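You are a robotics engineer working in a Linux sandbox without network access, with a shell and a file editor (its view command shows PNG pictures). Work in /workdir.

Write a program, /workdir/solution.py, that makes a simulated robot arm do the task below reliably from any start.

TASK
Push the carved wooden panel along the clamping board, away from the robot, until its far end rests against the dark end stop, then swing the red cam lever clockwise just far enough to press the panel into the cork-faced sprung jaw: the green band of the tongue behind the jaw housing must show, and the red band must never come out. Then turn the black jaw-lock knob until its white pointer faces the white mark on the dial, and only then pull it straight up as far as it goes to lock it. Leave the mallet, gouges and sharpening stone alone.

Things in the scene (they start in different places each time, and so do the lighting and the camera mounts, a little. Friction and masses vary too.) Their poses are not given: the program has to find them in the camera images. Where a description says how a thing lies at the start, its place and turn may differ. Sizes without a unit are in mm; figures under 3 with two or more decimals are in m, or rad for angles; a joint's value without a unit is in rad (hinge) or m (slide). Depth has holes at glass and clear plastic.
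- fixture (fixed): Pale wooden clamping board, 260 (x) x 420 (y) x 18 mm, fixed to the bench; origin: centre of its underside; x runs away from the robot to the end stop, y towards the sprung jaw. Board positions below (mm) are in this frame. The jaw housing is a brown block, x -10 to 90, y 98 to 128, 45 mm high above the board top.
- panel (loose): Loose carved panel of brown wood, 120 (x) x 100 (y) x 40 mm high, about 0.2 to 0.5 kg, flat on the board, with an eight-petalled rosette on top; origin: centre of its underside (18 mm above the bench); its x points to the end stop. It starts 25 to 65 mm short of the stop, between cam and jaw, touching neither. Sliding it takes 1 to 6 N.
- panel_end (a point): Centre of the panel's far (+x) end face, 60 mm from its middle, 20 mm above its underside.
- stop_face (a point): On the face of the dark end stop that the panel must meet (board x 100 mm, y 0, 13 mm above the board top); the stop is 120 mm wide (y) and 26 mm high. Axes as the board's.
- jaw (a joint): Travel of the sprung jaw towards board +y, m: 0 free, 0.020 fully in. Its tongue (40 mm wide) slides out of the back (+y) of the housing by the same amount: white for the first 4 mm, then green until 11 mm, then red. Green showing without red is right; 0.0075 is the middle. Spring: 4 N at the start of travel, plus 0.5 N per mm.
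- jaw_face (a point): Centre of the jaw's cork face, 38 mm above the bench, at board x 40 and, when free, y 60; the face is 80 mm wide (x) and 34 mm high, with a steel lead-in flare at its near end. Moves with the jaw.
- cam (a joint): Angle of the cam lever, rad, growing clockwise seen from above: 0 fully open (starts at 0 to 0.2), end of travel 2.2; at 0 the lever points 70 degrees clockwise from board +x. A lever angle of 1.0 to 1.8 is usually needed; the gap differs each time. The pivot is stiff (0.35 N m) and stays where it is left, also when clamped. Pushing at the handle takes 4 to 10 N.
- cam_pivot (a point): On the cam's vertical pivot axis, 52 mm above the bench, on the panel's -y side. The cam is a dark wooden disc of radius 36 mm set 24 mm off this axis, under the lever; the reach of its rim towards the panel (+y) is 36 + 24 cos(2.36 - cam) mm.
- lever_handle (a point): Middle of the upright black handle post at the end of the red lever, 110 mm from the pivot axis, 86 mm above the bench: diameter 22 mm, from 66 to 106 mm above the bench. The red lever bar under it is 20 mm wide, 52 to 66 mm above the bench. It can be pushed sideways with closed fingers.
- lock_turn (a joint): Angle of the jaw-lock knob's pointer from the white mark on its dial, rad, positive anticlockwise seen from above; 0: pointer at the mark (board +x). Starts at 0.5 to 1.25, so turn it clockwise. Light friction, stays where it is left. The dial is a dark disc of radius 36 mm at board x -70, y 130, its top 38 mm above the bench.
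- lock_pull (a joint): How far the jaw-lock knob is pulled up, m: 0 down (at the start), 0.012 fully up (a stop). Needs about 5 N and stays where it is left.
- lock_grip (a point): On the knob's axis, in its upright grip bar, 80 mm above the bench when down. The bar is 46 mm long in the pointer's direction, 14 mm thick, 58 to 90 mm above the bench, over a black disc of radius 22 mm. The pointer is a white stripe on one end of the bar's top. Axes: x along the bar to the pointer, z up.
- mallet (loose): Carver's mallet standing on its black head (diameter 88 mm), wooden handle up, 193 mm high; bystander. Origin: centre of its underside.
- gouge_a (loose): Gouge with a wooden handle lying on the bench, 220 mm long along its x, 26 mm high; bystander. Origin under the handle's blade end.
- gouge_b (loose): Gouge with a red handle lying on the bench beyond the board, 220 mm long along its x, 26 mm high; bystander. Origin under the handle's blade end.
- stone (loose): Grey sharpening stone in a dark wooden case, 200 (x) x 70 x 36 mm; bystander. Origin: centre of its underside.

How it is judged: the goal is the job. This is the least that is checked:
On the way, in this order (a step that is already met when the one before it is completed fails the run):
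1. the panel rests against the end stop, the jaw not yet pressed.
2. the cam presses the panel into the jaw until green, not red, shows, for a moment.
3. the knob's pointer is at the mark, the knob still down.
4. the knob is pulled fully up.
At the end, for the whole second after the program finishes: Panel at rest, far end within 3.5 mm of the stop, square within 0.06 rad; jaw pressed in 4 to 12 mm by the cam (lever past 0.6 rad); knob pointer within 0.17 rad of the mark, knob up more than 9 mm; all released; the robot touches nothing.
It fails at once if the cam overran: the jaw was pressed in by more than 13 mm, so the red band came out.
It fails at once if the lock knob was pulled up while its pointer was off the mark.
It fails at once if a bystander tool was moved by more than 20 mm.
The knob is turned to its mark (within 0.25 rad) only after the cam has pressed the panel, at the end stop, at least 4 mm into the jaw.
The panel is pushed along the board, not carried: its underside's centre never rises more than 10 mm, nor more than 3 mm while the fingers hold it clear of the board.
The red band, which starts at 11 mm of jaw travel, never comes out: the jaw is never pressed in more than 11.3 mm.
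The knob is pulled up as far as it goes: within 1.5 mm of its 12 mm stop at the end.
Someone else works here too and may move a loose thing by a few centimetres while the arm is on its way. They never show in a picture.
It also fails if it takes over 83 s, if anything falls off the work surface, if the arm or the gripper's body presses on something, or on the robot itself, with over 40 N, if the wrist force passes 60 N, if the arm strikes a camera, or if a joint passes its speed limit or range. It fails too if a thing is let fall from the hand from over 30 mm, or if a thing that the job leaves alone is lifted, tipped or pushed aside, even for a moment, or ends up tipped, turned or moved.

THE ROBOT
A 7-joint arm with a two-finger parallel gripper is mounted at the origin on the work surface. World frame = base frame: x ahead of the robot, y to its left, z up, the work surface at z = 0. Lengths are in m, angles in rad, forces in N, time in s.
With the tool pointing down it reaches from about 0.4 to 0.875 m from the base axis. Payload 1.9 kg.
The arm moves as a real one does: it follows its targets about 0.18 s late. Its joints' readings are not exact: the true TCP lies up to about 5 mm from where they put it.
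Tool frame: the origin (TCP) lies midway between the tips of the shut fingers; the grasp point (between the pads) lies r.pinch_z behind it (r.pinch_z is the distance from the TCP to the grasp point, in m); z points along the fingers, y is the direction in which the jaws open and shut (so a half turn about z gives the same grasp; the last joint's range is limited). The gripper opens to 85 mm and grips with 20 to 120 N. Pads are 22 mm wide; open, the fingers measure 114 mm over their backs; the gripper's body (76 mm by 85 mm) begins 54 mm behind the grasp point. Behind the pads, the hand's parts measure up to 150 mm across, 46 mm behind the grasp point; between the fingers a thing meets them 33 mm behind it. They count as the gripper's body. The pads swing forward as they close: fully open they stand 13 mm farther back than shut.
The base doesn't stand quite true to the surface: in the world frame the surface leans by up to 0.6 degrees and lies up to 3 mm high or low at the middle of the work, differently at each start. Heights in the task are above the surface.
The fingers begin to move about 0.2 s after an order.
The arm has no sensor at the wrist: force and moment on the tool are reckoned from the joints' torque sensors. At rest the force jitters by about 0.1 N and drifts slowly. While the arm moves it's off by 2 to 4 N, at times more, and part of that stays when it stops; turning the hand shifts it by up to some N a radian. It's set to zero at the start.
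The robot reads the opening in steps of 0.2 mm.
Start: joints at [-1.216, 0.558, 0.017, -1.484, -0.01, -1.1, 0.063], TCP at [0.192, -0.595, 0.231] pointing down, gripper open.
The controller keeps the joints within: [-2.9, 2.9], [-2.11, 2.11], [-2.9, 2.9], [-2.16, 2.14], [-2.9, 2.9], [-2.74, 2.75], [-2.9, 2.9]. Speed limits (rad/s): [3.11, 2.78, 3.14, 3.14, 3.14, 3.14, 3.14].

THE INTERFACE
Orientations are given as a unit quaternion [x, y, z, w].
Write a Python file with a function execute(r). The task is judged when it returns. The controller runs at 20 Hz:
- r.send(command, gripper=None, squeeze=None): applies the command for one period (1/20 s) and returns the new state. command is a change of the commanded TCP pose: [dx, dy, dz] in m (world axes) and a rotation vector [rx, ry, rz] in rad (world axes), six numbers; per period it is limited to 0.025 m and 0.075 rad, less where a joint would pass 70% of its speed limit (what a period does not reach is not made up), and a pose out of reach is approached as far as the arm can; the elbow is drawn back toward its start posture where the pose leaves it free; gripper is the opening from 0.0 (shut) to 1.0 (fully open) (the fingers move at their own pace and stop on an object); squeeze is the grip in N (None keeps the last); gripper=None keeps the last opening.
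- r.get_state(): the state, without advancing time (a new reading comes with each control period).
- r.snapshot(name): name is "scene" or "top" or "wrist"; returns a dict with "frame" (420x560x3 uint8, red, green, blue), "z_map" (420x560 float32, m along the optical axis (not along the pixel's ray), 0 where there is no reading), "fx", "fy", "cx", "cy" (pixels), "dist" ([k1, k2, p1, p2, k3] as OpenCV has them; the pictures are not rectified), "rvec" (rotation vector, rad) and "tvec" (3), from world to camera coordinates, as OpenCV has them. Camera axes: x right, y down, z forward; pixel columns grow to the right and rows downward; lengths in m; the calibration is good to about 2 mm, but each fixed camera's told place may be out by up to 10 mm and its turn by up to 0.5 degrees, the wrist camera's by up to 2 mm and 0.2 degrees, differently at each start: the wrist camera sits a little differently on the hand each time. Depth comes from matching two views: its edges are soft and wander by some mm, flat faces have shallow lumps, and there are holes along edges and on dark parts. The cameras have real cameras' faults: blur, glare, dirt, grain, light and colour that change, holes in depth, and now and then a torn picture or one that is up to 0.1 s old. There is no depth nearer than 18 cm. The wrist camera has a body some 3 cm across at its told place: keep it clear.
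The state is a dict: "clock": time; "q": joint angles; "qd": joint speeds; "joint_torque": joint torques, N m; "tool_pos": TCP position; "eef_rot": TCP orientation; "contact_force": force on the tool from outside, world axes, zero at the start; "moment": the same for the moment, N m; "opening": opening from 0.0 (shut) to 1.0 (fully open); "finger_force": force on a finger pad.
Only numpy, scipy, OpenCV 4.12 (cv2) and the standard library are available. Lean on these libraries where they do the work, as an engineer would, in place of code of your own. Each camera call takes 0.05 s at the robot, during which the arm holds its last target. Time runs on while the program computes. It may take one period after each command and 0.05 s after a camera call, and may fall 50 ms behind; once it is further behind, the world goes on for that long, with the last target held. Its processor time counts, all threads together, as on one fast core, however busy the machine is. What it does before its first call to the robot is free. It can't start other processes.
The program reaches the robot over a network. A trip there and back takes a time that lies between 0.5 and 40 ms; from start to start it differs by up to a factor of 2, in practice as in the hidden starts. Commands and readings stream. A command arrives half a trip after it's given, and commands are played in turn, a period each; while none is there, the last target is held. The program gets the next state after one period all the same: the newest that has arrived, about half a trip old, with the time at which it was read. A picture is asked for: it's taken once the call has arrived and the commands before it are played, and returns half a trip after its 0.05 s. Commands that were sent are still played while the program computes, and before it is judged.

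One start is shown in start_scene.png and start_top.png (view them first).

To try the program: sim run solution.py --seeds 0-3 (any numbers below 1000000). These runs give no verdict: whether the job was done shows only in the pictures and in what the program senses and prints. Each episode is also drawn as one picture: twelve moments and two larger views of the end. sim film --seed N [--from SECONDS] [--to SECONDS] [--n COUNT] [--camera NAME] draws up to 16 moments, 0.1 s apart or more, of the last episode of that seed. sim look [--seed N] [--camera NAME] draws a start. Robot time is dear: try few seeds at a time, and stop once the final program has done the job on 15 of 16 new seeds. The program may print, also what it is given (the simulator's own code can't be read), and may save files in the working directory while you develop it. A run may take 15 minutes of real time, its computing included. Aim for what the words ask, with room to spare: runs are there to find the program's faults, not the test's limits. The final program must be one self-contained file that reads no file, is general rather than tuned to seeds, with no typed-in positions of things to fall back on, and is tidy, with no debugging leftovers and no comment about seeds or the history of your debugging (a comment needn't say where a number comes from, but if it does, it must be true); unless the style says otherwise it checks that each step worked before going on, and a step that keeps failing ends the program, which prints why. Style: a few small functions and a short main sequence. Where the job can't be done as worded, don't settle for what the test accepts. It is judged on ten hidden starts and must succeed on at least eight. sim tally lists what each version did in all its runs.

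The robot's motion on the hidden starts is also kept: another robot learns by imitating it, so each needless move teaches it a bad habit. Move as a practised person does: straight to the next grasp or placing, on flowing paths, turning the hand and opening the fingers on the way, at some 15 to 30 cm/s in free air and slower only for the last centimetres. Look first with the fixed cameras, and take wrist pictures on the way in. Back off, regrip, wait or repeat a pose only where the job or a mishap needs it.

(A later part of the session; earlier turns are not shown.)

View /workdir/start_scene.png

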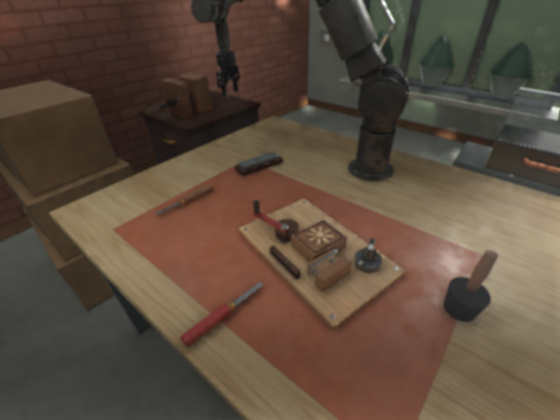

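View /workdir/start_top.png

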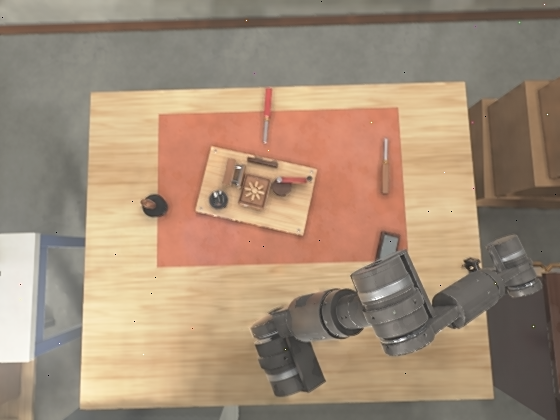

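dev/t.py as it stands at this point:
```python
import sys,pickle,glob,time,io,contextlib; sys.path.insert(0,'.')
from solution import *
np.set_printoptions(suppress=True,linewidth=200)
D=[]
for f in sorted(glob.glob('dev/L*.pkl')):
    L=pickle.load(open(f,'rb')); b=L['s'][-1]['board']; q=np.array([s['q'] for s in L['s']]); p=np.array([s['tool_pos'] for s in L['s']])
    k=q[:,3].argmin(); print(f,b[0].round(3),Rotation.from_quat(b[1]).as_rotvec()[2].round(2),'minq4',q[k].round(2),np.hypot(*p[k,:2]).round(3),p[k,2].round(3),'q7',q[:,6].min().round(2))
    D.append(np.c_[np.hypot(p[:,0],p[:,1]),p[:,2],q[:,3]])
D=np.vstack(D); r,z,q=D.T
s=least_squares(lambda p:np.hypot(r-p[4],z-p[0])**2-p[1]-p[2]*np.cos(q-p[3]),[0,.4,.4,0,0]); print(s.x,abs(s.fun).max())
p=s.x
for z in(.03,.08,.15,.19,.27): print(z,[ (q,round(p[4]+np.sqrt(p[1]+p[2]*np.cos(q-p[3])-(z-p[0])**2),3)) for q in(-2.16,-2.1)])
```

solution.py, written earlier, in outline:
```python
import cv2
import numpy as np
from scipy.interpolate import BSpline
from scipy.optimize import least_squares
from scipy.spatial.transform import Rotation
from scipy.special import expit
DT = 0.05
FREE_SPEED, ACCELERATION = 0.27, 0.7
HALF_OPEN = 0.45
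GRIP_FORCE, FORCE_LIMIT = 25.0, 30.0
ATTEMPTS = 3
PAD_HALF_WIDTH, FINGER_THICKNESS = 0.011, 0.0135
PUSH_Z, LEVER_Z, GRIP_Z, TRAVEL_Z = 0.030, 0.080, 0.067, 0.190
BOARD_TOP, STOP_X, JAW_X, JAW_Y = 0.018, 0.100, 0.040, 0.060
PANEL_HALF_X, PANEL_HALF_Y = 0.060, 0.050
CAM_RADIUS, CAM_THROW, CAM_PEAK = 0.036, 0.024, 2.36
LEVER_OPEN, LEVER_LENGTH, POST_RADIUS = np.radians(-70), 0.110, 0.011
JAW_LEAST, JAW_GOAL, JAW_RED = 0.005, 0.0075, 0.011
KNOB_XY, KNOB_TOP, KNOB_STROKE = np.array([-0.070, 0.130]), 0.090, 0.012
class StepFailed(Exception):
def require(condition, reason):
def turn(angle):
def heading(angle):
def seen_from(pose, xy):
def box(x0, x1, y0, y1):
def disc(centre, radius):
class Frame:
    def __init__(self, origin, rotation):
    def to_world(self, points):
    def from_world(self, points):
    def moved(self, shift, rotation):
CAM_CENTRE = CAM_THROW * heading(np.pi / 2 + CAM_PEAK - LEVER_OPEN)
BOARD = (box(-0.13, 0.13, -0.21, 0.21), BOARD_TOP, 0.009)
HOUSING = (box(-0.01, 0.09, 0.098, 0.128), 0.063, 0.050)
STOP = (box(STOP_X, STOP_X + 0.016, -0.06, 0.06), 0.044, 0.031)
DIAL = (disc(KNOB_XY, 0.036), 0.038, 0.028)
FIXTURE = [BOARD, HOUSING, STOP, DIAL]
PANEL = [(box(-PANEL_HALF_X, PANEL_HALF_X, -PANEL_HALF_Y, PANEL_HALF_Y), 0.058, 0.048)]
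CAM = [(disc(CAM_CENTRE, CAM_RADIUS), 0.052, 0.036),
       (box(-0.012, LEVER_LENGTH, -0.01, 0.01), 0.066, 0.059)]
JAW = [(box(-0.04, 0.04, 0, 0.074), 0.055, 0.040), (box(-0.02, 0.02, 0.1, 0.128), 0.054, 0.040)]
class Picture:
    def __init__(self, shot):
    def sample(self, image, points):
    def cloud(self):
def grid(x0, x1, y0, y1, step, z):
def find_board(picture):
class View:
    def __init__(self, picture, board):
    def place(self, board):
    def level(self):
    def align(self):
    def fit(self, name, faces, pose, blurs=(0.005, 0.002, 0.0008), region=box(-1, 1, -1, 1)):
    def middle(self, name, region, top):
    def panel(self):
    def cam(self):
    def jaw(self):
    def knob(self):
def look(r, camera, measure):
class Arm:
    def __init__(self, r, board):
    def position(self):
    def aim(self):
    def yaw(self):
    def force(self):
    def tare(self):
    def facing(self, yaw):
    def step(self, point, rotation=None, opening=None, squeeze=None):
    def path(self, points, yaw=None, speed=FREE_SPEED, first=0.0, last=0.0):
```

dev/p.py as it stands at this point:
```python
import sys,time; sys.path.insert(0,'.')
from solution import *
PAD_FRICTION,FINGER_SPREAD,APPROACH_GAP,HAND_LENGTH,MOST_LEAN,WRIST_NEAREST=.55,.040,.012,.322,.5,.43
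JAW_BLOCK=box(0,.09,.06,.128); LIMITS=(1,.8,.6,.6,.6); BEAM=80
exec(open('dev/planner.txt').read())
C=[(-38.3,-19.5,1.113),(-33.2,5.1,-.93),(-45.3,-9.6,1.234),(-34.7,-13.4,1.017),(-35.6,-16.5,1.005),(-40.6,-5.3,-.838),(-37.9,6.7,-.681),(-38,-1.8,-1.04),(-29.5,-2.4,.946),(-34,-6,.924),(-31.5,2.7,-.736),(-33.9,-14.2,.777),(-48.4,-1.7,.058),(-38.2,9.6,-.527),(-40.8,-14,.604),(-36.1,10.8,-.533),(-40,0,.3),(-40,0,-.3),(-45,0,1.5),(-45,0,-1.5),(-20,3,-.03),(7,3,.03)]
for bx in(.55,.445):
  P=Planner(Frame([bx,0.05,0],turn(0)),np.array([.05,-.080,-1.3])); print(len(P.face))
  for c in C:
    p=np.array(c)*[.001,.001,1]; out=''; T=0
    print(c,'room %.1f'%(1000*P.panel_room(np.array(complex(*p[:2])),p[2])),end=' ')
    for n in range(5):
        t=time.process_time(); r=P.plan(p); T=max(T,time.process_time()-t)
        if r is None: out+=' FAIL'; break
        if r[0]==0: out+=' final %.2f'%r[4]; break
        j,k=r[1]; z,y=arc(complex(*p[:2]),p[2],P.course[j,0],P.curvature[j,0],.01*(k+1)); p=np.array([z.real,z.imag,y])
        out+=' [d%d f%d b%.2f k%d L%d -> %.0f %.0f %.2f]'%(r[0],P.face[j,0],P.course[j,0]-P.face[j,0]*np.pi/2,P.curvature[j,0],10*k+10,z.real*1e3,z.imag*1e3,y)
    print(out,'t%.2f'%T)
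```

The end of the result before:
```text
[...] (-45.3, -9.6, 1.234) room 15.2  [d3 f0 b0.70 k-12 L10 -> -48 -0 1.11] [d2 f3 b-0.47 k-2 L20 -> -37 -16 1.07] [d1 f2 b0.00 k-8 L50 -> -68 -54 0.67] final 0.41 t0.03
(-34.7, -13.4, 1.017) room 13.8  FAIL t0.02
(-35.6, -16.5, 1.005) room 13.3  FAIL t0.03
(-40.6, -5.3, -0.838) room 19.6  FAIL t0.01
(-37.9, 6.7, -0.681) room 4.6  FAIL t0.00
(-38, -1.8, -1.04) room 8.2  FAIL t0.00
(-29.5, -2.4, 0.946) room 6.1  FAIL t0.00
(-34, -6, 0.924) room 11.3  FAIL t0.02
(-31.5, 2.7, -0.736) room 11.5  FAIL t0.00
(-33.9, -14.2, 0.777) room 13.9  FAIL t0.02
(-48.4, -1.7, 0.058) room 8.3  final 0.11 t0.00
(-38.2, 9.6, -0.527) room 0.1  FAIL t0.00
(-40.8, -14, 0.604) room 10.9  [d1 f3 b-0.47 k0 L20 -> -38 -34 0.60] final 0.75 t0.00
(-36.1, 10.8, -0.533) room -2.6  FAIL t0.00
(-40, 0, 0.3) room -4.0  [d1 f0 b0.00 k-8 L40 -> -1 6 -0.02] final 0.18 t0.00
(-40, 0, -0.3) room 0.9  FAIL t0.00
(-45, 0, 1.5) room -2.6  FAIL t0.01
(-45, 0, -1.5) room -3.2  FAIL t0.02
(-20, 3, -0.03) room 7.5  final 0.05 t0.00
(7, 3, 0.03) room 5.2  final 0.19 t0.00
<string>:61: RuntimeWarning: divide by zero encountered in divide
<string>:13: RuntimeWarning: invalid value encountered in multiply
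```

```bash
cd /workdir; cat > dev/t.py <<'E'
import sys,pickle,io,contextlib; sys.path.insert(0,'.')
from solution import *
out=[]
for tag,k in(('2262',2),('5079',2),('4714',1),('4517',1)):
    L=pickle.load(open('dev/L%s.pkl'%tag,'rb')); n,i,c=L['p'][k]; b=L['s'][min(i+1,len(L['s'])-1)]['board']
    v=View(Picture(c),Frame(b[0],Rotation.from_quat(b[1]))).align(); p=v.panel()
    G=grid(-.04,.02,.04,.1,.000125,.055); im=v.picture.sample(v.picture.rgb,v.board.to_world(G))[...,::-1].copy()
    P=v.points; P=P[(abs(P[:,2]-.052)<.005)]
    for x,y,z in P: cv2.circle(im,(int((y-.04)/.000125),int((x+.04)/.000125)),1,(0,255,0),-1)
    im[::80]=255; im[:,::80]=255; im[abs(PANEL[0][0](*seen_from(p,G)))<.0001]=(0,0,255)
    out.append(im[::-1,::-1])
cv2.imwrite('dev/a.png',np.hstack(out))
E
python3 dev/t.py
```

View /workdir/dev/a.png

```text
   fit board [ 1.500e-02 -1.203e+00  1.000e-03] 0.003
   fit panel [-1.863e+01  9.750e-01 -1.300e-02] 0.0
   fit board [-1.460e-01 -1.576e+00  1.000e-03] 0.002
   fit panel [ 3.299e+00 -8.610e-01 -2.000e-03] 0.0
   fit board [2.904 4.682 0.007] 0.006
   fit panel [-36.136  10.763  -0.533] 0.002
   fit board [ 5.648 13.803  0.015] 0.004
   fit panel [-38.218   9.586  -0.527] 0.002
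```

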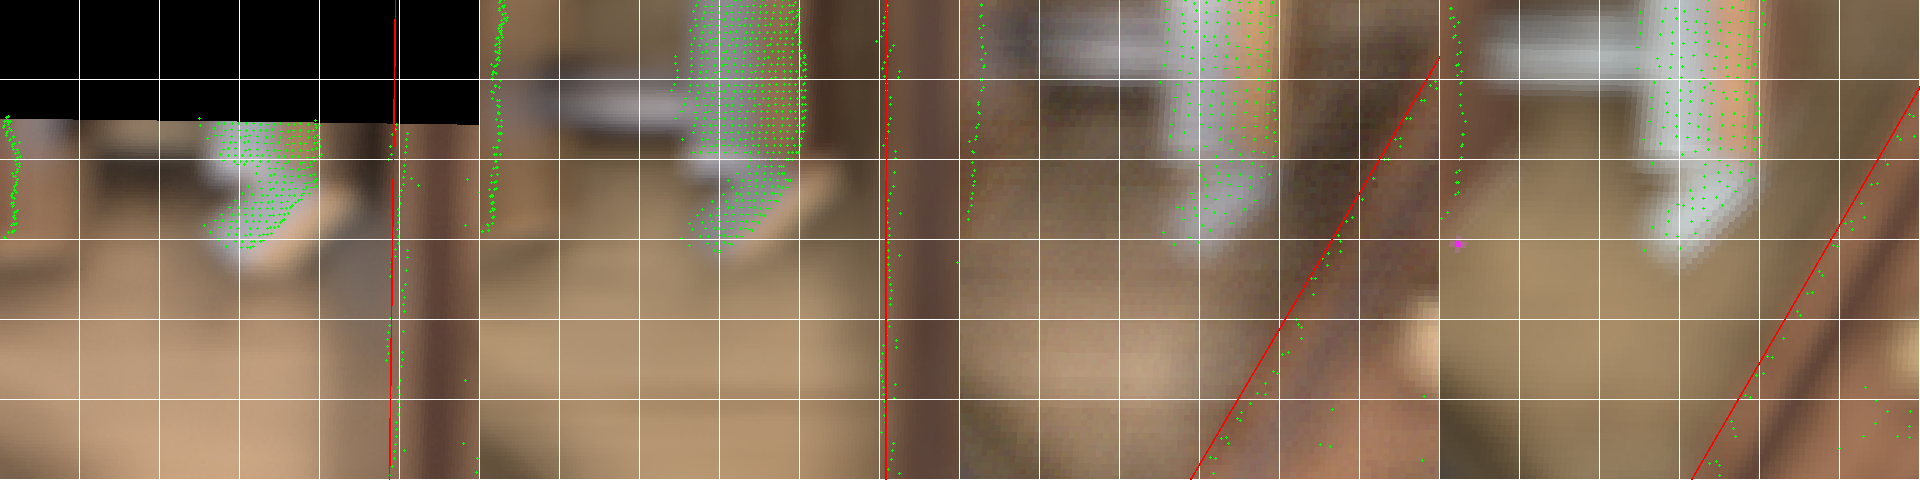

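```bash
cd /workdir; cat > dev/planner.txt <<'E'
# ---------------------------------------------------------------- planning pushes
# Two fingertips on one face steer the panel along an arc. Places are complex here: x + iy.

class Push(NamedTuple):
    """One push, or many as arrays."""
    face: int  # the direction of the push, in quarter turns from the panel's x
    offset: float  # of the hand from the middle of the face, to the left
    drift: float  # angle of the panel's travel from the direction of the push
    curvature: float
    length: float

    def pick(self, index):
        return Push(*(field[index] for field in np.broadcast_arrays(*self)))

    def carry(self, place, yaw, share=1.0):
        """The panel's place and yaw after a share of the push."""
        length = self.length * share
        bend = self.curvature * length
        course = yaw + self.face * np.pi / 2 + self.drift + bend / 2
        return place + length * np.sinc(bend / 2 / np.pi) * np.exp(1j * course), yaw + bend

    def hand(self, place, yaw, gap):
        """The hand's place, a gap short of the panel, and the direction it pushes in."""
        ahead = np.exp(1j * (yaw + self.face * np.pi / 2))
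        return place + ahead * (1j * self.offset - half_depth(self.face) - PAD_HALF_WIDTH - gap), ahead

    def strain(self):
        """How near the panel, standing on its corners, is to slipping on the pads or leaving one; 1 is the limit."""
        depth, width = half_depth(self.face), half_depth(self.face + 1)
        force = moment = 0
        for corner in (depth + 1j * width, depth - 1j * width, -depth + 1j * width, -depth - 1j * width):
            velocity = np.exp(1j * self.drift) + 1j * self.curvature * corner
            friction = velocity / abs(velocity)
            force, moment = force + friction, moment + (corner.conjugate() * friction).imag
        lever = moment + depth * force.imag + self.offset * force.real
        return np.maximum(abs(force.imag) / PAD_FRICTION, abs(lever) / FINGER_SPREAD) / np.maximum(force.real, 1e-6)


def half_depth(face):
    return np.where(face % 2, PANEL_HALF_Y, PANEL_HALF_X)


class Planner:
    """Finds the fewest pushes that bring the panel square into the lane between cam and jaw."""

    def __init__(self, board, cam):
        centre = complex(*cam[:2]) + complex(*CAM_CENTRE) * np.exp(1j * cam[2])
        self.posts = [(centre, CAM_RADIUS), (complex(*KNOB_XY), 0.038)] + JAW_CORNERS
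        self.lane = (centre.imag + CAM_RADIUS + JAW_Y) / 2
        self.base = complex(*board.from_world(np.zeros(3))[:2])
        face, side, drift, curvature = (values.ravel() for values in np.meshgrid(
            range(4), (-1, 0, 1), np.linspace(-0.7, 0.7, 7), np.linspace(-12, 12, 9)))
        moves = Push(face, side * (half_depth(face + 1) - FINGER_SPREAD - 0.007), drift, curvature, 0.1)
        self.moves = moves.pick(moves.strain() < 0.9)

    def room(self, place, yaw):
        """The panel's distance from the fixture's parts."""
        axis = np.exp(1j * yaw)
        posts = [((post - place) / axis, radius) for post, radius in self.posts]
        corners = [place + axis * complex(x, y) for x in (-PANEL_HALF_X, PANEL_HALF_X) for y in (-PANEL_HALF_Y, PANEL_HALF_Y)]
        return np.min([PANEL[0][0](post.real, post.imag) - radius for post, radius in posts]
                      + [JAW_BLOCK(corner.real, corner.imag) for corner in corners], axis=0)

    def hand_fits(self, hand, ahead):
        """Whether the hand can reach a place, with its fingers clear of the fixture."""
        wrist = hand + HAND_LENGTH * np.sin(MOST_LEAN) * ahead
        fits = np.maximum(abs(hand - self.base), abs(wrist - self.base)) > WRIST_NEAREST
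        for finger in (hand + (FINGER_SPREAD + 0.004) * 1j * ahead, hand - (FINGER_SPREAD + 0.004) * 1j * ahead):
            room = [abs(finger - post) - radius for post, radius in self.posts] + [JAW_BLOCK(finger.real, finger.imag)]
            fits &= np.min(room, axis=0) > 0.017
        return fits

    def entries(self, place, yaw, margin):
        """From each pose, the steadiest push that ends square in the lane, and its strain."""
        place, yaw = place[:, None], yaw[:, None]
        end_x, offset = (values.ravel() for values in np.meshgrid(np.arange(-0.06, 0.035, 0.015), (0, -0.012, 0.012)))
        chord = end_x + 1j * place.imag.clip(self.lane - 0.002, self.lane + 0.002) - place
        length = abs(chord) / np.sinc(yaw / 2 / np.pi) + 1e-6
        pushes = Push(np.array(0), offset, np.angle(chord) - yaw / 2, -yaw / length, length)
        strain = np.maximum(pushes.strain(), abs(offset) / FINGER_SPREAD)
        steady = np.nonzero(strain < 1)
        tried, start = pushes.pick(steady), (place[steady[0], 0], yaw[steady[0], 0])
        room = self.room(*tried.carry(*start, np.linspace(0.1, 1, 10)[:, None])).min(0)
        strain[steady] += (room < margin) | ~self.hand_fits(*tried.hand(*start, APPROACH_GAP))
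        best = np.arange(len(strain)), strain.argmin(1)
        return pushes.pick(best), strain[best]

    def next_push(self, panel):
        """The first push of the best plan, by beam search, and whether it is also the last."""
        place, yaw = np.array([complex(*panel[:2])]), panel[2:]
        margin = min(CLEARANCE, self.room(place, yaw)[0] - 0.0005)
        entry, strain = self.entries(place, yaw, min(margin, 0.002))
        if strain[0] < 1:
            return entry.pick(0), True
        first, cost, shares = None, np.zeros(1), np.linspace(0.1, 1, 10)[:, None, None]
        for limit in (0.8, 0.7, 0.7, 0.8):
            start = place[:, None], yaw[:, None]
            places, yaws = self.moves.carry(*start, shares)
            free = (self.hand_fits(*self.moves.hand(*start, APPROACH_GAP)) & self.hand_fits(*self.moves.hand(places, yaws, 0))
                    & (self.room(places, yaws) > margin) & (places.real > -0.09) & (abs(places.imag) < 0.08))
            step, parent, move = index = np.nonzero(np.logical_and.accumulate(free))
            require(len(step), "there is no room to push the panel")
            pushes = self.moves.pick(move)._replace(length=self.moves.length[move] * shares.flat[step])
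            first = pushes if first is None else first.pick(parent)
            place, yaw, cost = places[index], yaws[index], cost[parent] + 4 * pushes.length + 0.5 * pushes.strain()
            order = np.argsort(cost)
            cells = np.c_[place.real / 0.006, place.imag / 0.006, yaw / 0.06][order].round()
            keep = order[np.unique(cells @ [1, 1e3, 1e6], return_index=True)[1]]
            strain = self.entries(place[keep], yaw[keep], CLEARANCE)[1]
            if strain.min() < limit:
                return first.pick(keep[np.where(strain < limit, cost[keep] + strain, np.inf).argmin()]), False
            keep = keep[np.argsort((abs(yaw) + 8 * abs(place.imag) + 0.3 * cost)[keep])[:BEAM]]
            place, yaw, cost, first, margin = place[keep], yaw[keep], cost[keep], first.pick(keep), CLEARANCE
        raise StepFailed("no pushes were found that straighten the panel")
E
cat > dev/p.py <<'E'
import sys,time,collections; sys.path.insert(0,'.')
from solution import *
from typing import NamedTuple
PAD_FRICTION,APPROACH_GAP,HAND_LENGTH,MOST_LEAN,WRIST_NEAREST=.55,.009,.322,.5,.43
JAW_BLOCK=box(0,.09,.06,.128); BEAM=60; CLEARANCE=.005
JAW_CORNERS=[(-0.002 + 0.063j, 0.003),(-0.009 + 0.071j, 0.003), (-0.01 + 0.098j, 0)]
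exec(open('dev/planner.txt').read())
for FINGER_SPREAD in map(float,sys.argv[1:]):
  rng=np.random.default_rng(0); N=collections.Counter(); TT=[]
  for it in range(120):
    P=Planner(Frame([rng.uniform(.44,.56),0.05,0],turn(rng.uniform(-.25,.25))),np.array([.05,rng.uniform(-.086,-.078),rng.uniform(-1.42,-1.22)]))
    while 1:
        p=np.array([rng.uniform(-.05,-.028),rng.uniform(-.02,.012),rng.uniform(-1.4,1.4)])
        if P.room(np.array(complex(*p[:2])),p[2])>.003: break
    out=str((p*[1e3,1e3,1]).round(2)); T=0
    for n in range(1,8):
        t=time.process_time()
        try: u,last=P.next_push(p)
        except StepFailed as e: out+=' FAIL '+str(e); n=0; break
        T=max(T,time.process_time()-t)
        z,y=u.carry(complex(*p[:2]),p[2]); p=np.array([z.real,z.imag,y])
        out+=' [f%d o%.0f b%.2f k%.0f L%.0f -> %.0f %.0f %.2f]'%(u.face,u.offset*1e3,u.drift,u.curvature,u.length*1e3,z.real*1e3,z.imag*1e3,y)
        if last: break
        p+=rng.normal(0,1,3)*[.002,.002,.025]
    N[n]+=1; TT.append(T)
    if n==0 or n>3 or it<8: print(out,'t%.2f'%T)
  print('=====',FINGER_SPREAD,len(P.moves.face),sorted(N.items()),np.mean(TT),max(TT))
E
OMP_NUM_THREADS=1 python3 dev/p.py .021 .027 2>&1 | cut -c1-330
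```

```text
[-33.95  -2.6    1.22] [f1 o-32 b0.23 k3 L40 -> -74 -0 1.34] [f3 o32 b0.00 k-9 L50 -> -32 -25 0.83] [f2 o22 b0.00 k-6 L30 -> -55 -47 0.63] [f0 o12 b0.23 k-8 L85 -> 15 -4 0.00] t0.05
[-43.17  -4.45   1.09] [f1 o-32 b0.23 k6 L20 -> -63 -1 1.21] [f3 o32 b-0.23 k-6 L40 -> -32 -25 0.94] [f0 o22 b0.70 k-12 L10 -> -29 -12 0.84] [f3 o0 b0.00 k-3 L10 -> -21 -19 0.85] FAIL there is no room to push the panel t0.05
[-41.1  -13.65  -1.15] [f3 o0 b-0.47 k9 L50 -> -90 -23 -0.70] [f1 o-32 b-0.23 k9 L50 -> -58 16 -0.25] [f0 o0 b-0.05 k3 L87 -> 30 4 0.00] t0.05
[-3.988e+01  4.250e+00 -1.000e-02] [f0 o0 b-0.01 k0 L70 -> 30 3 -0.00] t0.00
[-30.42   6.32  -0.06] [f0 o0 b-0.07 k1 L61 -> 30 1 0.00] t0.00
[-38.14  -5.83   1.21] [f1 o-32 b0.23 k3 L50 -> -88 -3 1.36] [f3 o32 b0.00 k-9 L50 -> -46 -25 0.85] [f2 o22 b0.00 k-6 L30 -> -67 -47 0.67] [f0 o12 b0.17 k-7 L96 -> 15 -1 0.00] t0.04
[-44.3  -12.27   1.09] [f3 o32 b0.00 k-9 L20 -> -28 -23 0.91] [f2 o22 b0.00 k-3 L50 -> -62 -63 0.76] [f0 o12 b0.29 k-7 L102 -> 15 -4 0.00] t0.03
[-28.9   -8.18   0.15] [f0 o0 b0.04 k-2 L59 -> 30 -2 0.00] t0.00
[-40.54  -4.36   1.33] [f1 o-32 b0.23 k6 L10 -> -51 -5 1.39] [f1 o-32 b0.23 k3 L30 -> -81 -9 1.48] [f3 o32 b-0.23 k-9 L40 -> -43 -28 1.12] [f2 o0 b0.00 k-3 L60 -> -75 -77 0.96] [f0 o12 b0.14 k-7 L134 -> 30 -0 0.00] t0.04
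[-31.06 -12.09  -1.  ] [f3 o32 b-0.23 k-3 L10 -> -41 -15 -1.03] [f3 o0 b-0.23 k6 L50 -> -85 -40 -0.72] [f1 o-32 b0.00 k9 L60 -> -61 13 -0.17] [f0 o0 b-0.06 k2 L93 -> 30 3 0.00] t0.04
[-48.62   3.23  -1.15] [f3 o32 b-0.23 k-3 L30 -> -78 -1 -1.24] [f0 o-22 b-0.70 k12 L50 -> -83 -45 -0.66] [f1 o-32 b0.00 k9 L60 -> -59 9 -0.11] [f0 o0 b-0.08 k2 L60 -> 0 -0 0.00] t0.06
[-39.25  11.64  -0.89] FAIL no pushes were found that straighten the panel t0.00
[-36.74   0.96   1.16] [f1 o-32 b0.23 k3 L40 -> -76 6 1.28] [f3 o32 b-0.23 k-9 L60 -> -36 -33 0.74] [f2 o22 b0.00 k-6 L20 -> -52 -40 0.62] [f0 o12 b0.10 k-7 L94 -> 30 -3 0.00] t0.04
[-42.91   5.49  -0.77] [f0 o-22 b-0.70 k12 L20 -> -39 -14 -0.53] [f1 o0 b0.00 k0 L20 -> -24 2 -0.54] [f2 o-22 b0.23 k6 L60 -> -85 9 -0.18] [f0 o0 b0.04 k2 L114 -> 30 2 0.00] t0.07
[-38.92   4.11   1.16] [f1 o-32 b0.23 k3 L30 -> -69 8 1.25] [f1 o0 b0.00 k0 L10 -> -81 14 1.26] [f3 o32 b-0.23 k-6 L60 -> -37 -27 0.89] [f2 o22 b0.00 k-6 L30 -> -65 -47 0.68] [f0 o12 b0.17 k-7 L96 -> 15 -1 0.00] t0.06
[-31.83  -2.97   0.88] FAIL there is no room to push the panel t0.00
[-34.68  -9.5   -0.91] [f3 o32 b-0.23 k-3 L40 -> -72 -24 -1.03] [f3 o-32 b-0.23 k9 L20 -> -90 -32 -0.88] [f1 o-32 b0.00 k9 L60 -> -55 18 -0.34] [f0 o-12 b-0.24 k8 L43 -> -15 0 0.00] t0.09
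[-34.68 -15.63  -0.52] [f1 o0 b0.00 k0 L20 -> -25 2 -0.52] FAIL there is no room to push the panel t0.02
[-40.61 -18.7   -0.86] [f3 o32 b-0.23 k-6 L10 -> -50 -23 -0.92] [f3 o0 b-0.23 k6 L40 -> -86 -46 -0.65] [f1 o0 b-0.23 k6 L70 -> -42 10 -0.20] [f0 o-12 b-0.03 k5 L45 -> 0 1 0.00] t0.05
[-46.06   3.94  -1.16] [f3 o32 b-0.23 k-3 L30 -> -76 -0 -1.25] [f0 o-22 b-0.70 k12 L70 -> -72 -69 -0.41] [f1 o-32 b0.23 k6 L70 -> -75 2 0.01] [f0 o0 b-0.01 k-0 L102 -> 30 -1 0.00] t0.04
[-35.23  -3.     0.96] [f3 o0 b-0.23 k3 L10 -> -29 -10 0.99] [f1 o-32 b0.23 k3 L50 -> -80 6 1.13] [f3 o32 b-0.23 k-9 L60 -> -44 -39 0.62] [f2 o0 b0.00 k0 L50 -> -83 -66 0.65] [f0 o0 b0.19 k-5 L129 -> 30 -4 0.00] t0.04
[-46.7  -16.1   -1.19] [f3 o0 b-0.47 k9 L40 -> -86 -20 -0.83] [f0 o-22 b-0.70 k12 L40 -> -76 -58 -0.38] [f1 o-32 b0.23 k6 L60 -> -75 2 -0.06] [f0 o-12 b0.04 k3 L28 -> -45 1 0.00] t0.05
[-34.88  -1.24  -1.08] [f3 o32 b0.47 k-12 L10 -> -41 -9 -1.20] [f3 o0 b-0.47 k9 L40 -> -82 -11 -0.87] [f2 o-22 b-0.70 k12 L40 -> -89 27 -0.41] [f0 o-12 b-0.25 k8 L53 -> -45 1 0.00] t0.08
[-35.29  -6.26  -1.02] [f0 o-22 b-0.70 k12 L20 -> -36 -26 -0.78] [f3 o0 b0.00 k0 L60 -> -77 -71 -0.79] [f1 o-32 b0.23 k9 L80 -> -61 5 -0.07] [f0 o0 b-0.01 k1 L92 -> 30 -1 0.00] t0.05
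[-45.1    4.21  -1.07] FAIL no pushes were found that straighten the panel t0.00
[-36.76   5.27  -0.88] [f0 o-22 b-0.70 k12 L20 -> -34 -15 -0.64] [f3 o32 b-0.23 k-3 L60 -> -85 -50 -0.78] [f1 o-32 b0.00 k9 L60 -> -57 3 -0.22] [f0 o-12 b0.02 k5 L38 -> -15 0 0.00] t0.07
[-43.52  -6.56   1.29] [f0 o0 b0.00 k0 L10 -> -41 3 1.29] [f1 o0 b0.23 k-3 L40 -> -79 9 1.17] [f3 o32 b-0.23 k-6 L60 -> -38 -36 0.79] [f2 o22 b-0.23 k-3 L30 -> -63 -52 0.72] [f0 o12 b0.28 k-8 L92 -> 15 -3 0.00] t0.08
[-31.26   0.81  -0.63] FAIL there is no room to push the panel t0.00
[-31.11  -5.07   0.92] [f1 o-32 b0.23 k9 L30 -> -60 3 1.19] [f3 o32 b-0.23 k-9 L40 -> -32 -25 0.86] [f2 o22 b0.00 k-6 L30 -> -53 -49 0.71] [f0 o12 b0.30 k-8 L86 -> 15 -3 0.00] t0.04
[-29.78 -10.73   0.88] [f3 o-32 b-0.47 k12 L10 -> -25 -20 1.00] [f0 o0 b0.23 k-3 L10 -> -25 -9 0.96] [f1 o-32 b0.23 k6 L50 -> -73 2 1.29] [f3 o32 b0.00 k-9 L60 -> -25 -24 0.79] [f2 o22 b0.00 k-6 L40 -> -55 -44 0.55] [f0 o12 b0.36 k-9 L68 -> 0 -5 0.00] t0.07
[-30.88  -5.97   1.07] [f1 o-32 b0.23 k3 L40 -> -70 2 1.19] [f3 o32 b-0.23 k-9 L40 -> -44 -25 0.83] [f2 o22 b0.00 k-6 L30 -> -65 -45 0.64] [f0 o12 b0.28 k-8 L80 -> 0 -1 0.00] t0.04
[-38.65  -3.46   1.09] [f1 o-32 b0.23 k3 L30 -> -68 3 1.18] [f3 o32 b-0.23 k-9 L40 -> -38 -24 0.82] [f2 o22 b0.00 k-6 L30 -> -62 -45 0.63] [f0 o12 b0.33 k-8 L79 -> 0 -1 0.00] t0.04
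[-47.3    0.54  -0.92] [f3 o32 b-0.23 k-3 L40 -> -85 -14 -1.04] [f1 o-32 b-0.47 k12 L40 -> -43 -4 -0.58] [f1 o-32 b0.23 k6 L10 -> -40 -0 -0.53] [f1 o0 b-0.47 k9 L10 -> -32 4 -0.48] [f2 o-22 b0.23 k6 L50 -> -82 7 -0.16] [f0 o0 b0.04 k1 L114 -> 30 1 0.00] t0.07
[-48.28  -7.73  -0.94] [f0 o-22 b-0.23 k9 L10 -> -44 -17 -0.85] [f3 o-32 b0.00 k9 L50 -> -72 -57 -0.38] [f1 o-32 b0.23 k6 L60 -> -68 4 -0.05] [f0 o0 b0.00 k0 L103 -> 30 1 0.00] t0.07
[-37.84 -14.12  -1.19] [f3 o0 b-0.47 k9 L30 -> -68 -16 -0.92] [f1 o-32 b-0.47 k12 L30 -> -40 -6 -0.60] [f1 o0 b-0.23 k0 L10 -> -29 -0 -0.56] [f2 o-22 b0.00 k6 L40 -> -67 15 -0.29] [f0 o0 b-0.01 k3 L98 -> 30 0 0.00] t0.07
[-41.66 -11.79  -0.54] [f3 o0 b0.00 k0 L10 -> -47 -20 -0.54] [f3 o32 b-0.23 k-6 L20 -> -63 -36 -0.63] [f1 o-32 b0.23 k6 L50 -> -52 14 -0.30] [f2 o0 b0.00 k0 L30 -> -83 25 -0.33] [f0 o0 b-0.10 k3 L102 -> 15 2 0.00] t0.06
[-31.84  -6.13   0.97] [f1 o-32 b0.23 k6 L50 -> -80 5 1.27] [f3 o32 b0.00 k-9 L50 -> -38 -20 0.79] [f2 o22 b0.00 k-6 L30 -> -61 -38 0.58] [f0 o12 b0.16 k-7 L81 -> 15 -2 0.00] t0.04
[-39.94 -15.96   0.99] [f3 o32 b0.00 k-9 L10 -> -32 -22 0.90] [f0 o22 b0.70 k-12 L10 -> -32 -11 0.85] [f3 o0 b0.00 k0 L10 -> -24 -20 0.85] [f2 o22 b0.00 k-6 L30 -> -44 -43 0.65] [f0 o12 b0.35 k-8 L75 -> 15 -4 0.00] t0.04
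[-36.76 -15.31  -1.25] [f3 o0 b-0.23 k6 L40 -> -76 -23 -1.01] [f1 o-32 b0.23 k9 L20 -> -61 -8 -0.81] [f3 o32 b-0.23 k-6 L20 -> -75 -15 -0.91] [f2 o-22 b-0.70 k12 L30 -> -80 20 -0.50] [f0 o-12 b-0.08 k7 L71 -> -15 0 0.00] t0.07
[-33.02  -7.24  -1.07] [f0 o-22 b-0.47 k9 L10 -> -32 -17 -0.98] [f3 o32 b-0.23 k-3 L10 -> -41 -20 -0.98] [f3 o0 b-0.23 k6 L60 -> -89 -48 -0.61] [f1 o-32 b0.00 k9 L60 -> -69 5 -0.07] [f0 o0 b0.01 k0 L101 -> 30 2 0.00] t0.05
[-43.69  -3.32   1.14] [f1 o-32 b0.23 k3 L30 -> -73 1 1.23] [f3 o32 b0.00 k-9 L50 -> -34 -23 0.80] [f2 o22 b0.00 k-6 L30 -> -58 -45 0.61] [f0 o12 b0.33 k-8 L71 -> 0 -3 0.00] t0.05
[-49.44 -13.11  -1.02] [f0 o-22 b-0.23 k9 L10 -> -46 -22 -0.93] [f3 o0 b-0.23 k6 L50 -> -89 -51 -0.60] [f1 o-32 b0.00 k9 L60 -> -68 7 -0.08] [f0 o0 b0.03 k2 L96 -> 30 4 0.00] t0.05
[-42.35  -1.39   0.88] [f3 o0 b0.47 k-9 L10 -> -33 -4 0.79] FAIL no pushes were found that straighten the panel t0.04
[-41.45   3.47   1.22] [f1 o-32 b0.23 k6 L10 -> -51 4 1.28] [f1 o0 b0.00 k0 L10 -> -60 7 1.28] [f1 o0 b0.00 k0 L10 -> -67 8 1.28] [f3 o32 b-0.23 k-9 L50 -> -33 -26 0.83] [f2 o22 b-0.23 k-6 L40 -> -67 -42 0.61] [f0 o12 b0.15 k-7 L89 -> 15 -0 0.00] t0.07
[-37.03   2.14   1.13] [f1 o-32 b0.23 k6 L20 -> -57 5 1.25] [f3 o32 b-0.23 k-9 L40 -> -30 -22 0.88] [f0 o22 b0.23 k-9 L10 -> -25 -11 0.81] [f3 o0 b0.00 k0 L10 -> -14 -17 0.80] [f2 o22 b-0.23 k-3 L80 -> -82 -52 0.57] [f0 o0 b0.21 k-5 L112 -> 15 -4 0.00] t0.04
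[-29.16 -14.15   0.94] [f3 o32 b0.00 k-9 L10 -> -21 -20 0.85] [f0 o-22 b0.00 k6 L10 -> -18 -11 0.91] [f1 o-32 b0.23 k6 L60 -> -72 6 1.27] [f3 o32 b-0.23 k-9 L60 -> -32 -32 0.76] [f2 o0 b0.00 k0 L70 -> -86 -78 0.74] [f0 o0 b0.26 k-6 L131 -> 15 -5 0.00] t0.04
[-33.28 -12.68   1.01] [f1 o-32 b0.23 k3 L10 -> -43 -10 1.04] [f1 o-32 b0.23 k6 L10 -> -53 -5 1.15] [f3 o32 b0.00 k-9 L30 -> -30 -21 0.88] [f0 o22 b0.70 k-12 L10 -> -28 -10 0.77] FAIL there is no room to push the panel t0.05
[-43.72 -15.45  -0.86] [f3 o32 b-0.23 k-3 L40 -> -80 -32 -0.98] [f1 o-32 b0.23 k9 L50 -> -58 16 -0.48] [f2 o0 b-0.23 k3 L20 -> -75 30 -0.41] [f0 o0 b-0.21 k5 L81 -> 0 1 0.00] t0.06
[-48.13   7.65   0.82] [f3 o0 b0.00 k-3 L30 -> -27 -14 0.73] [f3 o0 b0.00 k0 L10 -> -23 -19 0.73] [f2 o22 b0.00 k-6 L30 -> -45 -38 0.56] [f0 o12 b0.11 k-6 L86 -> 30 -4 0.00] t0.02
[-41.06 -17.01  -0.86] [f3 o32 b-0.23 k-3 L30 -> -68 -30 -0.95] [f1 o-32 b-0.23 k9 L30 -> -45 -13 -0.68] [f1 o0 b-0.23 k6 L20 -> -33 0 -0.53] [f2 o-22 b-0.23 k9 L30 -> -59 15 -0.27] [f0 o0 b-0.02 k3 L91 -> 30 -1 0.00] t0.08
[-39.91   4.56   1.14] [f1 o-32 b0.23 k3 L30 -> -70 9 1.23] [f3 o32 b-0.23 k-6 L40 -> -38 -15 1.00] [f3 o32 b0.23 k-9 L20 -> -19 -21 0.85] [f2 o22 b0.00 k-3 L50 -> -56 -58 0.72] [f0 o12 b0.27 k-8 L90 -> 15 -5 0.00] t0.05
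[-39.28   6.75  -0.94] [f3 o32 b-0.23 k-6 L20 -> -58 0 -1.06] [f0 o-22 b-0.23 k9 L30 -> -48 -26 -0.83] [f3 o-32 b-0.23 k9 L40 -> -78 -49 -0.44] [f1 o-32 b0.00 k9 L50 -> -68 -1 0.05] [f0 o0 b-0.04 k-1 L102 -> 30 0 0.00] t0.08
[-39.54   8.49  -0.77] FAIL no pushes were found that straighten the panel t0.00
[-48.11  11.01  -0.9 ] [f0 o-22 b-0.23 k6 L30 -> -33 -15 -0.72] [f3 o-32 b-0.47 k12 L60 -> -77 -56 0.00] [f1 o0 b0.00 k0 L50 -> -76 -5 0.01] [f0 o0 b0.03 k1 L103 -> 30 -3 -0.00] t0.06
[-44.52  -9.56  -1.22] [f3 o0 b-0.23 k0 L40 -> -84 -14 -1.22] [f1 o-32 b0.00 k9 L40 -> -49 6 -0.88] [f0 o-22 b-0.70 k12 L20 -> -47 -11 -0.67] [f3 o32 b-0.23 k-3 L50 -> -82 -40 -0.80] [f1 o-32 b0.23 k9 L60 -> -65 17 -0.29] [f0 o0 b-0.00 k3 L98 -> 30 1 0.00] t0.10
[-48.3   11.27  -1.09] [f3 o32 b-0.23 k-3 L30 -> -78 5 -1.18] [f0 o-22 b-0.70 k12 L70 -> -75 -63 -0.39] [f1 o-32 b0.23 k6 L60 -> -76 -1 0.00] [f0 o0 b0.01 k0 L107 -> 30 -0 0.00] t0.05
[-41.77 -19.77   1.16] [f0 o22 b0.70 k-12 L10 -> -44 -10 1.04] [f1 o-32 b0.23 k6 L10 -> -59 -4 1.10] [f3 o32 b-0.23 k-9 L30 -> -42 -24 0.85] [f2 o22 b0.00 k-6 L30 -> -64 -46 0.69] [f0 o12 b0.08 k-7 L106 -> 30 -1 0.00] t0.05
===== 0.021 116 [(0, 9), (1, 18), (2, 20), (3, 30), (4, 24), (5, 13), (6, 6)] 0.027940314691666683 0.09737309800000027
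[-33.95  -2.6    1.22] [f1 o-26 b0.23 k0 L50 -> -84 3 1.22] [f3 o26 b0.00 k-9 L60 -> -39 -34 0.62] [f0 o12 b0.14 k-8 L78 -> 30 -4 0.00] t0.01
[-49.38 -16.02   0.48] [f0 o12 b-0.04 k-7 L66 -> 15 -3 0.00] t0.00
[-34.85  -7.55  -1.02] [f3 o26 b-0.23 k3 L60 -> -90 -31 -0.84] [f1 o-26 b-0.23 k9 L60 -> -46 11 -0.29] [f0 o-12 b-0.08 k6 L49 -> 0 0 0.00] t0.06
[-42.57  -7.47   1.09] [f1 o-26 b0.23 k-3 L20 -> -62 -2 1.03] [f1 o26 b0.47 k-12 L10 -> -69 3 0.96] [f2 o16 b0.47 k-9 L50 -> -86 -42 0.48] [f0 o0 b0.13 k-4 L108 -> 15 -4 0.00] t0.04
[-48.86  -7.05  -0.84] [f3 o-26 b0.23 k3 L20 -> -60 -24 -0.78] [f1 o-26 b0.23 k9 L40 -> -42 12 -0.42] [f2 o-16 b0.23 k3 L20 -> -63 18 -0.32] [f2 o0 b0.00 k0 L20 -> -80 20 -0.32] [f0 o0 b-0.00 k3 L111 -> 30 3 0.00] t0.07
[-39.06  -3.06   0.8 ] [f1 o26 b0.47 k-12 L30 -> -65 11 0.44] [f3 o-26 b0.23 k-3 L40 -> -44 -25 0.29] [f0 o0 b0.11 k-4 L76 -> 30 -3 0.00] t0.04
[-39.44 -12.56   0.85] [f3 o26 b0.00 k-6 L20 -> -25 -27 0.73] [f2 o16 b0.00 k-3 L30 -> -47 -45 0.61] [f0 o12 b0.22 k-7 L88 -> 30 -5 0.00] t0.02
[-4.965e+01  4.250e+00  4.000e-02] [f0 o0 b-0.08 k-0 L80 -> 30 -1 0.00] t0.00
[-43.65  -6.79   0.89] [f3 o0 b-0.47 k9 L10 -> -39 -16 0.98] [f3 o-26 b-0.47 k9 L10 -> -34 -22 1.11] [f2 o0 b-0.23 k0 L40 -> -56 -58 1.14] [f2 o16 b-0.23 k-6 L30 -> -76 -79 0.97] [f0 o12 b0.23 k-8 L123 -> 15 -2 0.00] t0.05
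[-39.     3.81  -0.9 ] FAIL there is no room to push the panel t0.00
[-37.27 -13.69   0.86] [f0 o16 b0.70 k-12 L10 -> -37 -4 0.74] FAIL there is no room to push the panel t0.02
[-36.74   0.96   1.16] [f1 o-26 b0.23 k0 L50 -> -86 10 1.16] [f3 o26 b-0.23 k-6 L70 -> -41 -39 0.74] [f2 o0 b0.00 k0 L30 -> -64 -54 0.74] [f0 o12 b0.11 k-7 L111 -> 30 -3 0.00] t0.05
[-42.91   5.49  -0.77] [f0 o-16 b-0.70 k12 L20 -> -39 -14 -0.53] FAIL there is no room to push the panel t0.09
[-31.     2.45  -0.58] FAIL there is no room to push the panel t0.00
[-43.84 -13.9    1.02] [f3 o26 b-0.23 k-6 L20 -> -31 -29 0.90] [f0 o16 b0.70 k-12 L10 -> -33 -17 0.78] [f3 o0 b0.00 k0 L10 -> -27 -25 0.76] [f2 o16 b0.00 k-3 L40 -> -57 -49 0.62] [f0 o12 b0.21 k-7 L88 -> 15 -5 0.00] t0.03
[-32.64  -2.18  -0.78] [f0 o-16 b-0.47 k9 L10 -> -29 -11 -0.69] [f3 o-26 b-0.47 k12 L50 -> -65 -45 -0.08] [f1 o0 b0.00 k0 L50 -> -60 6 -0.10] [f0 o0 b0.03 k1 L88 -> 30 -1 0.00] t0.04
[-37.02   2.28  -1.02] FAIL there is no room to push the panel t0.00
[-39.52 -11.8   -1.2 ] [f3 o0 b-0.23 k6 L50 -> -87 -26 -0.90] [f1 o-26 b0.00 k9 L50 -> -57 15 -0.42] [f2 o0 b0.00 k0 L20 -> -78 27 -0.40] [f0 o-12 b-0.12 k6 L68 -> -15 3 0.00] t0.06
[-45.73  10.24  -0.94] FAIL no pushes were found that straighten the panel t0.00
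[-31.87   1.78   0.94] [f1 o-26 b0.23 k-3 L10 -> -41 6 0.91] [f1 o26 b0.47 k-12 L30 -> -68 15 0.54] [f3 o-26 b0.23 k-3 L50 -> -39 -25 0.37] [f0 o12 b0.19 k-6 L58 -> 15 -3 0.00] t0.02
[-35.23  -3.     0.96] [f1 o-26 b0.23 k0 L10 -> -45 1 0.96] [f3 o0 b0.00 k-6 L40 -> -18 -23 0.71] FAIL there is no room to push the panel t0.05
[-30.74  10.13  -0.67] FAIL there is no room to push the panel t0.00
[-46.7  -16.1   -1.19] [f3 o0 b-0.47 k9 L40 -> -86 -20 -0.83] [f0 o-16 b-0.70 k12 L40 -> -76 -58 -0.38] [f1 o-26 b0.23 k6 L60 -> -75 2 -0.06] [f0 o-12 b0.04 k3 L28 -> -45 1 0.00] t0.08
[-34.88  -1.24  -1.08] [f3 o26 b-0.23 k3 L50 -> -82 -18 -0.93] [f0 o-16 b-0.70 k12 L50 -> -73 -66 -0.36] [f1 o-26 b0.23 k3 L80 -> -69 14 -0.14] [f0 o0 b-0.06 k2 L73 -> 0 1 0.00] t0.07
[-35.29  -6.26  -1.02] [f3 o26 b-0.23 k3 L50 -> -81 -26 -0.87] [f1 o-26 b0.00 k9 L50 -> -50 11 -0.43] [f2 o-16 b0.00 k3 L30 -> -77 22 -0.34] [f0 o0 b-0.02 k3 L111 -> 30 -1 0.00] t0.06
[-45.1    4.21  -1.07] [f3 o26 b-0.23 k3 L40 -> -83 -9 -0.95] [f1 o-26 b-0.47 k12 L20 -> -62 -5 -0.75] [f2 o0 b-0.47 k9 L40 -> -81 26 -0.40] [f0 o-12 b-0.20 k7 L55 -> -30 2 0.00] t0.05
[-45.63   9.74  -0.84] FAIL no pushes were found that straighten the panel t0.00
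[-32.35 -16.08  -1.05] [f3 o26 b-0.23 k3 L60 -> -88 -38 -0.87] [f1 o-26 b0.00 k6 L70 -> -51 16 -0.45] [f2 o-16 b0.23 k3 L30 -> -79 22 -0.37] [f0 o-12 b-0.19 k7 L54 -> -30 3 0.00] t0.06
[-40.86 -14.15   0.79] [f0 o16 b0.70 k-12 L10 -> -39 -4 0.67] [f3 o0 b0.00 k0 L20 -> -26 -19 0.66] [f2 o16 b0.00 k-3 L30 -> -49 -36 0.54] [f0 o12 b0.20 k-7 L70 -> 15 -2 0.00] t0.05
[-48.03   9.2    0.77] [f3 o-26 b0.00 k6 L10 -> -41 2 0.83] [f1 o26 b0.47 k-9 L40 -> -76 20 0.50] [f3 o-26 b0.23 k-3 L60 -> -42 -24 0.36] [f0 o12 b0.08 k-6 L58 -> 15 -4 0.00] t0.06
[-30.88  -5.97   1.07] FAIL there is no room to push the panel t0.00
[-38.65  -3.46   1.09] [f1 o-26 b0.23 k3 L40 -> -78 4 1.21] [f3 o26 b-0.23 k-3 L30 -> -52 -12 1.12] [f2 o16 b0.00 k-3 L70 -> -90 -72 0.90] [f0 o12 b0.24 k-7 L120 -> 0 -1 0.00] t0.07
[-41.84 -18.53   1.3 ] [f1 o-26 b0.23 k0 L40 -> -82 -17 1.30] [f3 o26 b0.23 k-9 L30 -> -53 -26 1.02] [f2 o16 b0.23 k-6 L40 -> -70 -60 0.75] [f0 o0 b0.10 k-7 L116 -> 30 -3 0.00] t0.07
[-42.47   0.97   1.22] [f1 o-26 b0.23 k0 L40 -> -82 6 1.22] [f3 o26 b0.00 k-9 L50 -> -39 -23 0.76] [f2 o16 b0.00 k-3 L30 -> -64 -41 0.61] [f0 o12 b0.14 k-7 L89 -> 15 -2 0.00] t0.06
[-48.65  -0.74  -0.99] [f3 o26 b-0.23 k3 L40 -> -85 -17 -0.87] [f1 o-26 b-0.23 k9 L40 -> -53 9 -0.52] [f2 o-16 b0.00 k3 L30 -> -78 26 -0.39] [f0 o0 b-0.14 k4 L80 -> 0 3 0.00] t0.07
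[-38.14 -19.68   0.79] [f3 o0 b0.00 k0 L10 -> -31 -27 0.79] FAIL there is no room to push the panel t0.01
[-44.08  -8.19   0.97] [f3 o0 b-0.23 k0 L10 -> -37 -16 0.97] FAIL no pushes were found that straighten the panel t0.01
[-45.11   2.47   0.89] [f1 o26 b0.47 k-12 L40 -> -81 20 0.41] [f0 o-16 b-0.70 k12 L10 -> -67 15 0.52] [f3 o-26 b0.23 k-3 L50 -> -37 -23 0.40] [f0 o12 b0.08 k-6 L67 -> 30 -4 0.00] t0.06
[-48.35 -19.19  -0.8 ] [f3 o-26 b0.00 k9 L30 -> -67 -43 -0.53] [f1 o-26 b0.23 k6 L50 -> -58 5 -0.24] [f2 o0 b-0.23 k3 L20 -> -74 14 -0.15] [f0 o0 b-0.07 k1 L107 -> 30 2 -0.00] t0.05
[-35.2    2.68  -0.82] FAIL no pushes were found that straighten the panel t0.00
[-41.91 -12.4   -1.15] [f0 o-16 b0.00 k6 L10 -> -38 -21 -1.09] [f3 o0 b0.00 k6 L60 -> -87 -52 -0.75] [f1 o-26 b0.23 k6 L70 -> -69 18 -0.29] [f0 o0 b-0.02 k3 L101 -> 30 0 0.00] t0.06
[-37.03   2.14   1.13] [f1 o-26 b0.23 k3 L40 -> -77 8 1.25] [f1 o0 b0.00 k0 L10 -> -89 11 1.24] [f3 o26 b-0.23 k-9 L70 -> -43 -39 0.63] [f0 o12 b0.14 k-8 L78 -> 30 -4 0.00] t0.06
[-33.28 -15.31   1.04] [f0 o-16 b0.00 k3 L10 -> -28 -7 1.07] [f1 o-26 b0.23 k6 L40 -> -68 3 1.30] [f3 o26 b-0.23 k-9 L30 -> -44 -15 1.08] [f2 o0 b0.23 k-6 L50 -> -66 -59 0.79] [f0 o12 b0.14 k-7 L109 -> 30 -3 0.00] t0.05
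[-46.61  -9.81  -1.25] [f3 o0 b-0.23 k6 L40 -> -86 -18 -1.01] [f0 o-16 b-0.70 k12 L40 -> -78 -58 -0.55] [f1 o-26 b0.23 k6 L70 -> -68 10 -0.16] [f0 o0 b-0.09 k1 L99 -> 30 -1 0.00] t0.09
[-41.98  -6.3   -0.6 ] [f1 o-26 b0.23 k9 L10 -> -39 3 -0.51] [f1 o-26 b0.23 k6 L10 -> -38 11 -0.45] [f2 o-16 b0.00 k6 L20 -> -56 19 -0.31] [f0 o-12 b-0.18 k7 L42 -> -15 1 0.00] t0.05
[-32.15  -1.39  -0.84] [f0 o-16 b0.47 k-6 L10 -> -23 -5 -0.90] [f3 o26 b-0.23 k3 L70 -> -82 -40 -0.74] [f1 o-26 b0.00 k9 L60 -> -56 14 -0.20] [f0 o0 b-0.05 k2 L87 -> 30 2 0.00] t0.03
[-44.58   4.8   -0.55] [f0 o-16 b-0.47 k9 L10 -> -39 -3 -0.46] [f1 o0 b0.00 k0 L10 -> -36 7 -0.47] [f2 o-16 b-0.23 k6 L20 -> -52 18 -0.31] [f0 o0 b-0.03 k4 L83 -> 30 1 0.00] t0.02
[-45.1  -13.34   1.1 ] [f0 o16 b0.70 k-12 L20 -> -47 6 0.86] [f1 o26 b0.47 k-12 L30 -> -71 19 0.48] [f3 o-26 b0.23 k-3 L50 -> -41 -20 0.35] [f0 o12 b0.10 k-6 L58 -> 15 -2 0.00] t0.05
[-41.46  -0.8    1.36] [f1 o-26 b0.23 k0 L40 -> -81 -2 1.36] [f3 o26 b-0.23 k-9 L50 -> -40 -31 0.92] [f2 o-16 b0.00 k3 L10 -> -45 -39 0.98] [f2 o16 b0.00 k-3 L30 -> -66 -65 0.89] [f0 o12 b0.12 k-8 L119 -> 30 -2 0.00] t0.05
[-46.73 -16.47  -0.91] [f1 o-26 b-0.23 k9 L20 -> -29 -7 -0.73] [f3 o-26 b-0.47 k12 L50 -> -65 -42 -0.08] [f1 o0 b0.23 k3 L40 -> -73 2 0.02] [f0 o0 b-0.04 k0 L104 -> 30 2 0.00] t0.09
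[-38.47 -19.06   1.26] [f2 o16 b0.23 k-9 L30 -> -45 -48 0.99] [f0 o16 b0.23 k-6 L20 -> -37 -33 0.83] [f2 o16 b0.00 k-3 L30 -> -58 -52 0.72] [f0 o12 b0.27 k-7 L92 -> 15 -3 0.00] t0.07
[-46.89   4.4    0.78] [f3 o-26 b-0.47 k9 L20 -> -39 -14 0.96] [f3 o26 b-0.23 k-6 L20 -> -30 -30 0.88] [f2 o16 b-0.23 k-3 L40 -> -66 -56 0.75] [f0 o12 b0.21 k-7 L100 -> 15 -5 0.00] t0.03
[-35.73  -9.42   0.97] [f0 o16 b0.70 k-12 L10 -> -36 1 0.85] [f1 o-26 b0.23 k3 L10 -> -44 8 0.90] [f3 o0 b-0.23 k-3 L40 -> -29 -26 0.74] [f2 o16 b0.00 k-3 L30 -> -53 -44 0.65] [f0 o12 b0.11 k-7 L93 -> 30 -4 0.00] t0.10
[-41.27  -4.    -0.7 ] [f0 o0 b0.00 k0 L10 -> -34 -10 -0.70] [f3 o-26 b-0.23 k9 L70 -> -70 -65 -0.07] [f1 o0 b0.00 k0 L70 -> -65 3 -0.06] [f0 o0 b-0.03 k-0 L92 -> 30 -1 0.00] t0.08
[-40.58  -6.71  -1.16] [f0 o0 b0.00 k0 L10 -> -37 -16 -1.16] [f3 o0 b-0.47 k9 L50 -> -88 -27 -0.71] [f1 o-26 b0.00 k9 L50 -> -66 15 -0.26] [f0 o0 b-0.03 k3 L99 -> 30 -0 0.00] t0.08
===== 0.027 160 [(0, 13), (1, 17), (2, 16), (3, 38), (4, 30), (5, 6)] 0.03079914159166682 0.09987531800000049
```

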